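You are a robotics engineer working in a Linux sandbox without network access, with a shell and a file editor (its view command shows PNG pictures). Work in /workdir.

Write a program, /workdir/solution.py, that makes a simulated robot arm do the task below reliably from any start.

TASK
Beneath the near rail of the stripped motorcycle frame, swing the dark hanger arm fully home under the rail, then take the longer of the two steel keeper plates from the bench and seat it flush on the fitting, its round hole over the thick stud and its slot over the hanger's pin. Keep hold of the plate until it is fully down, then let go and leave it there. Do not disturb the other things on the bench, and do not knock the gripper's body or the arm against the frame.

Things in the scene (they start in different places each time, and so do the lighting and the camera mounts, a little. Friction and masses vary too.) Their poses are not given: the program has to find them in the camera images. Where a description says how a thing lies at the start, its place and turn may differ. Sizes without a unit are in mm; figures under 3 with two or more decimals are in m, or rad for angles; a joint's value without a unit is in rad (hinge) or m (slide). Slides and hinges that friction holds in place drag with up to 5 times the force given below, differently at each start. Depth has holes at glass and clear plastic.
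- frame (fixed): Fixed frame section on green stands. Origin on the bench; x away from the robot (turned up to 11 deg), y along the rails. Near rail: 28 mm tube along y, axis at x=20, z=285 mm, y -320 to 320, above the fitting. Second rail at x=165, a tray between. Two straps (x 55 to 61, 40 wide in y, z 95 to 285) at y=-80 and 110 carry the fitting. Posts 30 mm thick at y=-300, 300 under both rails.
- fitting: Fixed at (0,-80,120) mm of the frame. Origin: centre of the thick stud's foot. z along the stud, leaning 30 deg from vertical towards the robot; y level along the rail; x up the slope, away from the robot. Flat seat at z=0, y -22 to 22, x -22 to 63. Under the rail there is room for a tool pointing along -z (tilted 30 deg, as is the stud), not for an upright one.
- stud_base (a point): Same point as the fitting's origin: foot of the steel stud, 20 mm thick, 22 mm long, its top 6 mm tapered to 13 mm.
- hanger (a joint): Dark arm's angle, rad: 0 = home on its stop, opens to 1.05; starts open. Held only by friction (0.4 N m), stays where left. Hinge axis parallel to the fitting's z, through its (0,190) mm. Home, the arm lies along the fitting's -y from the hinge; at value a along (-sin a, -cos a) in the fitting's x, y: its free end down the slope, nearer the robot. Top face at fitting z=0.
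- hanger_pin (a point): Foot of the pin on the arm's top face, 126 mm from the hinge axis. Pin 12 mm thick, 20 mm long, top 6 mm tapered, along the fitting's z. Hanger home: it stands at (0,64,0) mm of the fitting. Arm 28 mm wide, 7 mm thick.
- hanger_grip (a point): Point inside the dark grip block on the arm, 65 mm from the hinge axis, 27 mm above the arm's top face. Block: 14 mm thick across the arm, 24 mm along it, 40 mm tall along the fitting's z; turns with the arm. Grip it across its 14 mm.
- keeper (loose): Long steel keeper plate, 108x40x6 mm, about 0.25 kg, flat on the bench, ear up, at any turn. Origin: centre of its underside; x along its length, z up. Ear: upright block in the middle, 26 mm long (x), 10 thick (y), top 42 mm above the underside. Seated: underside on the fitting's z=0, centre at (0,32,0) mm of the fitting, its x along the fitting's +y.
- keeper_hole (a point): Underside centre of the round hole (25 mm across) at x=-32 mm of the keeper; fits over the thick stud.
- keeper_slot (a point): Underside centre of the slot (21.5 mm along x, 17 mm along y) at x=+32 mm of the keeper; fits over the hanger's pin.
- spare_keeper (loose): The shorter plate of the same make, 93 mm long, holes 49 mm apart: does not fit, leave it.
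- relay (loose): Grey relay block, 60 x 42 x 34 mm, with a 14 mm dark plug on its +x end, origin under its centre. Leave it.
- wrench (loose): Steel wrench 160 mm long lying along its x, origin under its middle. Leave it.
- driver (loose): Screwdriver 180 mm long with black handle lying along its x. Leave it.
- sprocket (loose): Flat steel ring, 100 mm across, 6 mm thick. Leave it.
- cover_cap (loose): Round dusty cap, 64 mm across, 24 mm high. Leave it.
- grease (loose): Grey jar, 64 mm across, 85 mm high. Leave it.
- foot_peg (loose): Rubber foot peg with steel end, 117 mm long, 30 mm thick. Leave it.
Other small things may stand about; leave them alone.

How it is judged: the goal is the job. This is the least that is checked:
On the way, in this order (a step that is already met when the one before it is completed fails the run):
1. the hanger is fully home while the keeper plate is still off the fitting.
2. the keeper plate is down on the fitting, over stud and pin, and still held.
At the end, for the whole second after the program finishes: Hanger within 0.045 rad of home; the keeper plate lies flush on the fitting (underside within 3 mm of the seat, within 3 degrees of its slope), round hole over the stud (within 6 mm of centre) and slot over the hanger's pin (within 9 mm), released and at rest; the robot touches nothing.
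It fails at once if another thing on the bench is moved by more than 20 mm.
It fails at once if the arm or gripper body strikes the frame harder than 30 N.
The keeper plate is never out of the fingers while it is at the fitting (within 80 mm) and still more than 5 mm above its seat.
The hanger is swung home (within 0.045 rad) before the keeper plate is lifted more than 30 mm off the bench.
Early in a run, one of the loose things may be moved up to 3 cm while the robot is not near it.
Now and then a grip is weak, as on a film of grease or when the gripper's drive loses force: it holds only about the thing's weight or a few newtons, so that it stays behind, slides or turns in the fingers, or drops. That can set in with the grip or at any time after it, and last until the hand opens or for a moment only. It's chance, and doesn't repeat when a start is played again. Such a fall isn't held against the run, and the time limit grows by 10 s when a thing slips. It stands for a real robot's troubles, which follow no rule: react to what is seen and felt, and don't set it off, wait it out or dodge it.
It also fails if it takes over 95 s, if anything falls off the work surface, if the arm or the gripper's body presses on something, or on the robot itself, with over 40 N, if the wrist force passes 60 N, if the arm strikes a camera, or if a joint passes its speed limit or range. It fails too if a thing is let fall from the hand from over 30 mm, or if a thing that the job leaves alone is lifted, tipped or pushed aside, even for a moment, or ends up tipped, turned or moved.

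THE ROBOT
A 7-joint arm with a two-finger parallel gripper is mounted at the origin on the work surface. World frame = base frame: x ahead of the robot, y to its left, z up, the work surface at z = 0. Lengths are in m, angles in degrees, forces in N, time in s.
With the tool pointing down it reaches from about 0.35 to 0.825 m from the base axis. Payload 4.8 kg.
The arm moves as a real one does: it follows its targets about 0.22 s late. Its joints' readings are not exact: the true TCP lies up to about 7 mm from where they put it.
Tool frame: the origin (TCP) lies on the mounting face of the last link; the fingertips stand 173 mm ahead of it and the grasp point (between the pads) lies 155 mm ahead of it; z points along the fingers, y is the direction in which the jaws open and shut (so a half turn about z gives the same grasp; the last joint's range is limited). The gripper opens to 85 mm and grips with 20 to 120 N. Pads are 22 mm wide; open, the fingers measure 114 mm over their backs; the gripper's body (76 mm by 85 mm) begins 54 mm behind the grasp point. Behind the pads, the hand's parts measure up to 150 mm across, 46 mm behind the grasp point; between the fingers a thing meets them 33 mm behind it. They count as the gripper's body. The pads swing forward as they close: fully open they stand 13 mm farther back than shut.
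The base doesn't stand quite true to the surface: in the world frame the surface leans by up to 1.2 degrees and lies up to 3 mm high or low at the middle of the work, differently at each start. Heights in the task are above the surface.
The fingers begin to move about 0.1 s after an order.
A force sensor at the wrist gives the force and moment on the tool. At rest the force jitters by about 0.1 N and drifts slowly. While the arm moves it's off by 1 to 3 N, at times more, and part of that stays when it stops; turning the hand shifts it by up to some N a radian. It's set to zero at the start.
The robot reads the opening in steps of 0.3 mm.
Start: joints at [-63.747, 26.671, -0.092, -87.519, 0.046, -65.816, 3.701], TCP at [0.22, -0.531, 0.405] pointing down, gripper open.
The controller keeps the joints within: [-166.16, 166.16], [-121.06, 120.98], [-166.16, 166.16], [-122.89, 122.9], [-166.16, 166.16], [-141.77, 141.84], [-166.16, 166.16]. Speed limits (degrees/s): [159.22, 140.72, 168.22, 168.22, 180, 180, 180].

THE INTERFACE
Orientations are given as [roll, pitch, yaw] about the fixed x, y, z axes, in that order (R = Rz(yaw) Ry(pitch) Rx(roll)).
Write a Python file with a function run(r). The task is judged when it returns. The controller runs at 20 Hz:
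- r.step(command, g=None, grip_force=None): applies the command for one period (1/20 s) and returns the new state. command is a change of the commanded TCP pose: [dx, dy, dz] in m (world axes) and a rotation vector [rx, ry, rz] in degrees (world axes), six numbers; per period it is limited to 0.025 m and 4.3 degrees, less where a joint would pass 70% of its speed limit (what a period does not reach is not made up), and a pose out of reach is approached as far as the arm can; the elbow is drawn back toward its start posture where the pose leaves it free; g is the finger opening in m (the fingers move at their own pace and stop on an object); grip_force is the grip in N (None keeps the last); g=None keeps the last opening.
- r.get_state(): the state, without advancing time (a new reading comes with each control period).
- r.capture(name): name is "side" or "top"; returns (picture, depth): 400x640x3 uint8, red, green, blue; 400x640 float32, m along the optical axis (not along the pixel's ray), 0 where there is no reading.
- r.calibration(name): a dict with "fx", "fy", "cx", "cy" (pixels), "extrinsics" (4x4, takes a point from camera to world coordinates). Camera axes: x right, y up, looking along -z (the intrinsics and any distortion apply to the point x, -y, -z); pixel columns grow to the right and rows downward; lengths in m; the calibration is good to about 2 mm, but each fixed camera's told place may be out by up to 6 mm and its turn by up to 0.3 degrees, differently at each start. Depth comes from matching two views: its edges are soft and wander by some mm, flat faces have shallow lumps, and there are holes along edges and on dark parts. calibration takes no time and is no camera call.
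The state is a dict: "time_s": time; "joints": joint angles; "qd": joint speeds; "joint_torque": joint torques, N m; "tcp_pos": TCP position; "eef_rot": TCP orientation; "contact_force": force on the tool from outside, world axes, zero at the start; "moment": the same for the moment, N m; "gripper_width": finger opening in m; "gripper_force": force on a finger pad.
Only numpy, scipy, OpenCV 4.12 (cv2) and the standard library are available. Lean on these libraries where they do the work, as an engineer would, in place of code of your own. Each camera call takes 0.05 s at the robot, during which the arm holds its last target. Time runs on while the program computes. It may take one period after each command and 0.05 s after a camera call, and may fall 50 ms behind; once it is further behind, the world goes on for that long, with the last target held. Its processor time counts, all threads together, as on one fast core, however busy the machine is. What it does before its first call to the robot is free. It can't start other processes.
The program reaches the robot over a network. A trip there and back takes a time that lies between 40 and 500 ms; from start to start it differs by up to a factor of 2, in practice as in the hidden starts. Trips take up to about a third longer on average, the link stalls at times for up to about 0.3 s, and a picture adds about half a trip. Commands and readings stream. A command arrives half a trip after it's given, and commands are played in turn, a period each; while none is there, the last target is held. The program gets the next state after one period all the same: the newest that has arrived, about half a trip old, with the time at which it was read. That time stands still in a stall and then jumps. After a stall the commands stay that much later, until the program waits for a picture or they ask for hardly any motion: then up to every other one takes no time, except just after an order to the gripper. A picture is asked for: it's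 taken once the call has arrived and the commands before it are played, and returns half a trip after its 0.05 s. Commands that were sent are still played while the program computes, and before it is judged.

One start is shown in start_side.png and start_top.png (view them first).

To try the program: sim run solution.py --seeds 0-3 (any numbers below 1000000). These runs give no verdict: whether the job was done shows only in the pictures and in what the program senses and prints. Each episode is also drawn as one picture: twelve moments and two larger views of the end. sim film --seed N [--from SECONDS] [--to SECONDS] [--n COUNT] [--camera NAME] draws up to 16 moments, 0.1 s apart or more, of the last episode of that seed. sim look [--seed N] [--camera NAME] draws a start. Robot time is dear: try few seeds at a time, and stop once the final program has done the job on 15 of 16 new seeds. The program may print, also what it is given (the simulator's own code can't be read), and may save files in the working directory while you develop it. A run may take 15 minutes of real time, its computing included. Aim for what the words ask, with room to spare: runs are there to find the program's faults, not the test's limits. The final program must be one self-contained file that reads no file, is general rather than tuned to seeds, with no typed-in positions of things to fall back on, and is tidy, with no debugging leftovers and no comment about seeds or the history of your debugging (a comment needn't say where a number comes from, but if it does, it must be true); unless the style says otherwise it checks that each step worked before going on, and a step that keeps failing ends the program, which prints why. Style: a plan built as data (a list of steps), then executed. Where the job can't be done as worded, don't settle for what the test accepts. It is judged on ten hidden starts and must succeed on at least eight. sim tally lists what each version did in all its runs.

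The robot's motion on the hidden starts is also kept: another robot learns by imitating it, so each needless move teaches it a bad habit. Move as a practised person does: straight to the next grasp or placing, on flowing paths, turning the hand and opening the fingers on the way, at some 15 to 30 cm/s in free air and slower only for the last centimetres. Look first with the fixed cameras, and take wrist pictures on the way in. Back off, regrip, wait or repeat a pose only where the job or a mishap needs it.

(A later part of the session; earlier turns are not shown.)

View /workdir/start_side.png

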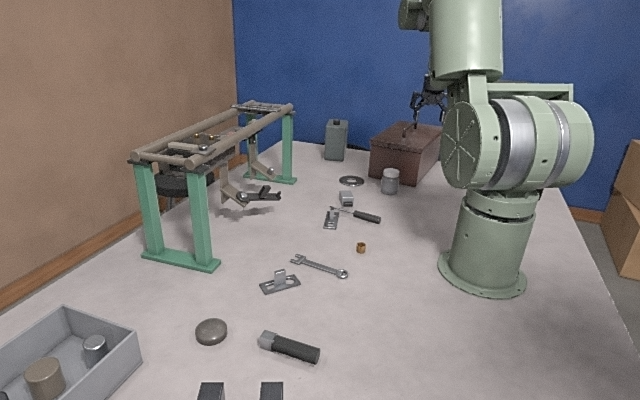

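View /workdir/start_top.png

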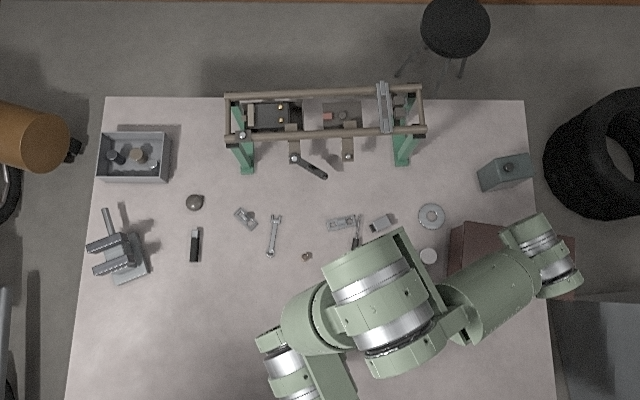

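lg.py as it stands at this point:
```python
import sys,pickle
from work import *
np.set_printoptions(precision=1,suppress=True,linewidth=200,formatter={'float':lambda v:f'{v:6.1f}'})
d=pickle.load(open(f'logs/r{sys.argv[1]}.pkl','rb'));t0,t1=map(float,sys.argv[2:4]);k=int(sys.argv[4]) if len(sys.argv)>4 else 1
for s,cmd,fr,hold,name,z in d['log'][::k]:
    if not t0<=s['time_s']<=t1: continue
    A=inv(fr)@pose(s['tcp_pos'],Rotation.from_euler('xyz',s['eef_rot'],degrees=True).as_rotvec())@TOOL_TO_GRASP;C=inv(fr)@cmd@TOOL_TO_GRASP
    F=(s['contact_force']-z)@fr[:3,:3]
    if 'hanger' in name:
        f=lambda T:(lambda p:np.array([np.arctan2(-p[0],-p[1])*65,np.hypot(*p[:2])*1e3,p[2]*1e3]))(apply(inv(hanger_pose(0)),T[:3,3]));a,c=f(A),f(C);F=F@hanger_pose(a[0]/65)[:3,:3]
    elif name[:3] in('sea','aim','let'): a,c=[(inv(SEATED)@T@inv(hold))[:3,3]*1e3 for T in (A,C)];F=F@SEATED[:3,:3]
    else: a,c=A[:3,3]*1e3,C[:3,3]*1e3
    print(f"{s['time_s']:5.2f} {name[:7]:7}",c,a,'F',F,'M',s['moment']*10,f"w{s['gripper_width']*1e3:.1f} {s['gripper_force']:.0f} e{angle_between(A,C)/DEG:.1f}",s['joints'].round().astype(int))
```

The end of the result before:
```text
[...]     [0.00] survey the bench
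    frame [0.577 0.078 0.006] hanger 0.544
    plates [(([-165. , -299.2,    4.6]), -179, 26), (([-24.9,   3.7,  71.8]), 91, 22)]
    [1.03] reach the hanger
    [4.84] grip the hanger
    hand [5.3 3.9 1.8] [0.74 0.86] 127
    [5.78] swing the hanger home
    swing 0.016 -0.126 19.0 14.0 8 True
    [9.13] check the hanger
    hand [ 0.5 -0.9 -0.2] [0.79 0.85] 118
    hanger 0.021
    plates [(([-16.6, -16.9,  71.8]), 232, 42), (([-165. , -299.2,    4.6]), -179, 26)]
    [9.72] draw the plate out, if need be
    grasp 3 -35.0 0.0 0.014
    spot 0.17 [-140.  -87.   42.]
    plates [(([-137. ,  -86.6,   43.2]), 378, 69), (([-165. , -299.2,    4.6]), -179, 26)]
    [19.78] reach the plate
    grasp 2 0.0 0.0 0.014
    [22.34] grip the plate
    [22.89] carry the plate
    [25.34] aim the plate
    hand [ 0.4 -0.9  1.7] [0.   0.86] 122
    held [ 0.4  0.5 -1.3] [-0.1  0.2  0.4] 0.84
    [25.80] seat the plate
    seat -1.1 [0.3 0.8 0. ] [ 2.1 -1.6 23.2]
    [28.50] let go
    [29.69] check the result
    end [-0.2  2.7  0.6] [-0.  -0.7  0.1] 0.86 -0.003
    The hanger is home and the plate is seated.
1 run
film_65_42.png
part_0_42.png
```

```bash
cd /workdir && python3 lg.py 42 9.7 20 4; sim film --seed 42 --from 10 --to 23 --n 16 --camera side; sim tally | tail -4
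```

```text
 9.93 draw th [ -12.0   41.3  148.5] [ -11.8   40.8  149.2] F [   0.3   -0.0   -0.2] M [   1.0    3.5   -0.5] w34.0 0 e0.1 [  58   40  -38 -115   -7   -8  -56]
10.13 draw th [ -17.3   43.5  157.3] [ -12.4   41.5  149.2] F [   0.2    0.0   -0.1] M [   1.1    3.5   -0.5] w49.6 0 e0.1 [  58   40  -38 -115   -7   -8  -56]
10.33 draw th [ -31.7   48.9  179.6] [ -17.7   41.9  154.8] F [  -0.1   -0.4   -0.8] M [   0.9    3.7   -0.6] w50.0 0 e0.9 [  60   40  -39 -115   -7  -10  -56]
10.53 draw th [ -45.1   48.6  184.6] [ -25.1   50.0  176.8] F [   0.6    0.1   -0.2] M [   0.9    3.5   -0.5] w50.0 0 e5.3 [  63   38  -41 -115   -6  -12  -56]
10.73 draw th [ -56.8   44.4  177.1] [ -39.1   52.6  188.0] F [   0.2    0.4    0.1] M [   1.1    3.7   -0.5] w50.0 0 e8.8 [  66   36  -43 -116   -3  -13  -53]
10.93 draw th [ -68.3   40.1  169.3] [ -53.5   47.7  182.4] F [   0.3    0.5    0.4] M [   1.1    3.6   -0.4] w50.0 0 e10.1 [  68   37  -45 -118    1  -12  -49]
11.13 draw th [ -76.2   35.8  161.5] [ -65.7   43.3  173.9] F [   0.2   -0.1    0.2] M [   1.1    3.7   -0.4] w50.0 0 e10.1 [  69   38  -46 -119    6  -10  -44]
11.33 draw th [ -79.9   31.5  153.7] [ -74.4   39.2  165.9] F [   1.0    1.3    0.0] M [   1.1    3.7   -0.5] w50.0 0 e10.2 [  70   39  -46 -120   11   -9  -40]
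11.53 draw th [ -83.2   27.2  145.9] [ -79.2   36.8  158.7] F [   0.7    1.6   -0.2] M [   1.2    3.8   -0.2] w50.0 0 e10.3 [  70   40  -46 -121   16   -7  -37]
11.73 draw th [ -85.4   23.0  138.0] [ -82.1   31.3  152.4] F [   0.6    1.7    0.1] M [   0.9    3.7   -0.2] w50.0 0 e10.3 [  69   40  -46 -121   21   -6  -34]
11.93 draw th [ -85.2   18.7  130.2] [ -84.5   27.4  144.3] F [   1.1    1.5    0.5] M [   0.9    3.9   -0.0] w50.0 0 e10.3 [  68   40  -45 -122   27   -5  -31]
12.13 draw th [ -84.6   14.4  122.4] [ -84.7   23.3  136.5] F [   1.3    1.6    0.2] M [   0.9    3.9    0.1] w50.0 0 e10.3 [  66   41  -44 -122   32   -3  -28]
12.33 draw th [ -82.8   10.1  114.6] [ -84.4   18.7  127.8] F [   0.7    1.5    0.3] M [   0.9    3.8    0.2] w50.0 0 e10.4 [  64   41  -43 -122   36   -2  -26]
12.53 draw th [ -75.8    5.8  106.7] [ -83.3   13.5  118.2] F [   1.4    2.0    0.5] M [   0.9    3.8    0.1] w50.0 0 e10.6 [  61   40  -41 -122   41   -1  -23]
12.73 draw th [ -66.9    1.5   98.9] [ -80.7    7.5  109.0] F [   1.3    1.8    0.4] M [   0.7    3.8    0.5] w50.0 0 e10.6 [  57   40  -38 -122   45    1  -20]
12.93 draw th [ -57.4   -2.9   90.0] [ -76.2    1.2   99.6] F [   0.9    2.3    0.7] M [   0.5    3.7    0.5] w50.0 0 e10.1 [  53   40  -35 -122   48    2  -17]
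13.13 draw th [ -43.4   -8.0   71.2] [ -65.9   -2.5   90.8] F [   1.0    1.1    0.3] M [   0.6    3.8    0.6] w50.0 0 e5.8 [  48   39  -31 -121   51    4  -15]
13.33 draw th [ -29.0  -12.8   49.7] [ -52.6   -6.3   75.9] F [   1.5    1.1    1.8] M [   0.5    3.7    0.6] w50.0 0 e1.3 [  42   39  -25 -121   51    7  -13]
13.53 draw th [ -19.7  -15.9   35.6] [ -37.8  -10.7   58.4] F [   1.5    1.5    1.0] M [   0.5    3.8    0.7] w50.0 0 e0.3 [  36   40  -20 -121   49   11  -12]
13.73 draw th [ -16.7  -16.9   31.1] [ -27.5  -15.0   42.0] F [   2.1    2.3    0.2] M [   0.5    4.0    0.8] w50.0 0 e0.3 [  33   41  -16 -120   47   13  -11]
13.93 draw th [ -16.6  -16.9   31.0] [ -19.7  -16.7   33.5] F [   1.9    1.4    0.9] M [   0.5    3.7    0.7] w50.0 0 e0.1 [  31   43  -15 -119   46   14  -10]
14.12 draw th [ -16.6  -16.9   33.2] [ -17.6  -17.0   32.2] F [   2.0    1.3    0.5] M [   0.5    3.9    0.8] w50.0 0 e0.0 [  31   43  -15 -119   46   14  -10]
14.33 draw th [ -16.6  -16.9   33.2] [ -16.2  -16.5   32.7] F [   2.1    1.9    1.0] M [   0.4    3.9    0.8] w36.7 0 e0.1 [  31   43  -15 -119   46   14  -10]
14.53 draw th [ -16.6  -16.9   33.2] [ -15.8  -17.8   33.3] F [   2.0    1.6   -1.6] M [   1.0    6.0    0.7] w25.8 11 e0.2 [  31   43  -15 -119   46   14  -10]
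14.73 draw th [ -17.2  -16.7   34.5] [ -16.5  -18.7   33.2] F [   1.9    1.6   -2.0] M [   1.0    6.4    0.7] w25.8 11 e0.2 [  31   43  -15 -119   46   14  -10]
14.93 draw th [ -23.8  -14.5   47.7] [ -17.5  -17.6   33.7] F [   1.9    2.1   -2.2] M [   1.1    6.5    0.9] w25.8 11 e0.2 [  31   43  -15 -119   46   14  -10]
15.12 draw th [ -40.8  -10.0   73.2] [ -20.8  -15.6   43.7] F [   2.2    2.2   -3.3] M [   1.2    6.7    0.7] w25.8 11 e0.4 [  33   42  -17 -119   47   12  -11]
15.32 draw th [ -61.5  -17.7   86.8] [ -28.9   -9.8   69.3] F [   2.5    1.9   -2.1] M [   1.3    6.0    0.9] w25.5 23 e4.2 [  38   40  -22 -119   49    9  -11]
15.53 draw th [ -83.0  -36.7   87.7] [ -49.0  -12.4   90.0] F [   2.1    2.3   -1.0] M [   1.5    5.8    1.0] w25.5 23 e8.3 [  46   40  -31 -119   54    4  -10]
15.72 draw th [-104.6  -56.2   87.9] [ -74.4  -28.6   91.9] F [   1.8    1.2   -2.2] M [   1.7    6.4    0.6] w25.5 23 e9.6 [  53   44  -39 -119   58   -1   -6]
15.93 draw th [-125.8  -75.4   87.9] [ -97.6  -48.9   90.2] F [   1.6    1.3   -0.8] M [   2.6    5.6    0.9] w25.5 23 e9.5 [  58   49  -46 -119   61   -6    0]
16.13 draw th [-138.2  -86.7   80.4] [-115.8  -66.5   90.5] F [   1.9    0.6   -1.3] M [   3.1    5.4    0.6] w25.5 23 e6.9 [  62   55  -52 -119   64  -10    6]
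16.33 draw th [-139.3  -87.7   63.3] [-126.0  -78.1   85.5] F [   2.4    0.7   -2.6] M [   5.0    5.5    1.4] w25.5 23 e2.8 [  63   58  -54 -119   66  -11   10]
16.53 draw th [-139.3  -87.7   47.0] [-135.8  -83.4   69.7] F [   1.8    0.1   -1.8] M [   4.0    5.0    0.9] w25.5 23 e0.7 [  62   59  -52 -120   68  -10   11]
16.73 draw th [-139.3  -87.7   41.4] [-139.0  -87.0   51.6] F [   1.2    0.2   -2.1] M [   4.2    5.1    0.8] w25.5 23 e0.1 [  60   59  -48 -120   69   -7    9]
16.93 draw th [-139.3  -87.7   41.3] [-139.1  -88.0   44.5] F [   1.5    0.4   -1.5] M [   4.1    5.0    0.8] w25.5 23 e0.1 [  58   59  -46 -120   70   -5    8]
17.13 draw th [-139.3  -87.7   40.7] [-138.7  -87.7   43.2] F [   0.1    0.0    0.1] M [   4.1    4.8    0.7] w25.5 23 e0.1 [  58   59  -46 -120   70   -4    8]
17.33 draw th [-139.3  -87.7   38.3] [-138.7  -87.6   42.2] F [   0.2   -0.0   -0.1] M [   4.2    4.8    0.7] w25.5 23 e0.1 [  58   59  -46 -120   70   -4    8]
17.52 draw th [-139.3  -87.7   35.9] [-139.3  -88.2   39.5] F [   0.3    0.1   -0.0] M [   4.1    4.9    0.8] w25.8 8 e0.1 [  57   59  -45 -120   70   -4    8]
17.73 draw th [-139.3  -87.7   33.5] [-139.4  -88.3   37.2] F [   0.2   -0.2   -0.3] M [   4.1    4.8    0.6] w25.8 8 e0.1 [  57   58  -44 -120   70   -3    7]
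17.93 draw th [-139.3  -87.7   31.1] [-139.1  -87.9   35.1] F [   0.3   -0.1   -0.3] M [   4.2    4.9    0.8] w25.8 8 e0.1 [  56   58  -44 -121   71   -2    7]
18.12 draw th [-138.9  -88.0   34.7] [-138.1  -88.9   34.1] F [  -2.7    3.6   23.1] M [  -8.5   -6.4    1.0] w25.8 12 e0.2 [  56   58  -43 -121   71   -2    7]
18.32 draw th [-138.9  -88.0   34.7] [-138.2  -88.9   33.8] F [   0.6   -0.3    2.2] M [   2.4    3.0    0.8] w45.2 0 e0.2 [  56   58  -43 -121   71   -2    7]
18.48 draw th [-144.1  -82.2   45.7] [-138.5  -89.3   35.4] F [   0.4   -0.5    2.0] M [   2.5    3.1    0.7] w50.0 0 e0.2 [  56   58  -43 -121   71   -2    7]
18.73 draw th [-157.9  -66.8   75.2] [-141.9  -83.7   43.0] F [   0.3   -0.8    2.1] M [   2.4    3.0    0.8] w50.0 0 e0.6 [  59   59  -46 -121   71   -5    8]
18.93 draw th [-165.8  -58.0   91.9] [-150.5  -72.2   63.5] F [   0.6   -0.0    2.6] M [   2.5    3.0    0.8] w50.0 0 e0.7 [  66   61  -53 -121   70  -11   13]
19.99 reach t [-164.3  -58.5   92.0] [-165.6  -58.2   92.7] F [   0.2    0.2   -0.2] M [   2.4    3.0    0.8] w47.6 0 e1.1 [  73   64  -60 -121   67  -18   18]
picture: /workdir/pics/part_1_42.png
version 12, dev.py: 4 runs, on seeds 40-43; peak wrist force 29 N, highest fall 0 mm, largest shift of a thing to be left alone 0 mm
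version 13, dev.py: 2 runs, on seeds 6,42; peak wrist force 96 N, highest fall 0 mm, largest shift of a thing to be left alone 0 mm
version 14, dev.py: 1 runs, on seeds 42; peak wrist force 27 N, highest fall 0 mm, largest shift of a thing to be left alone 0 mm
The program as it stands hasn't run.
```

View /workdir/pics/part_1_42.png

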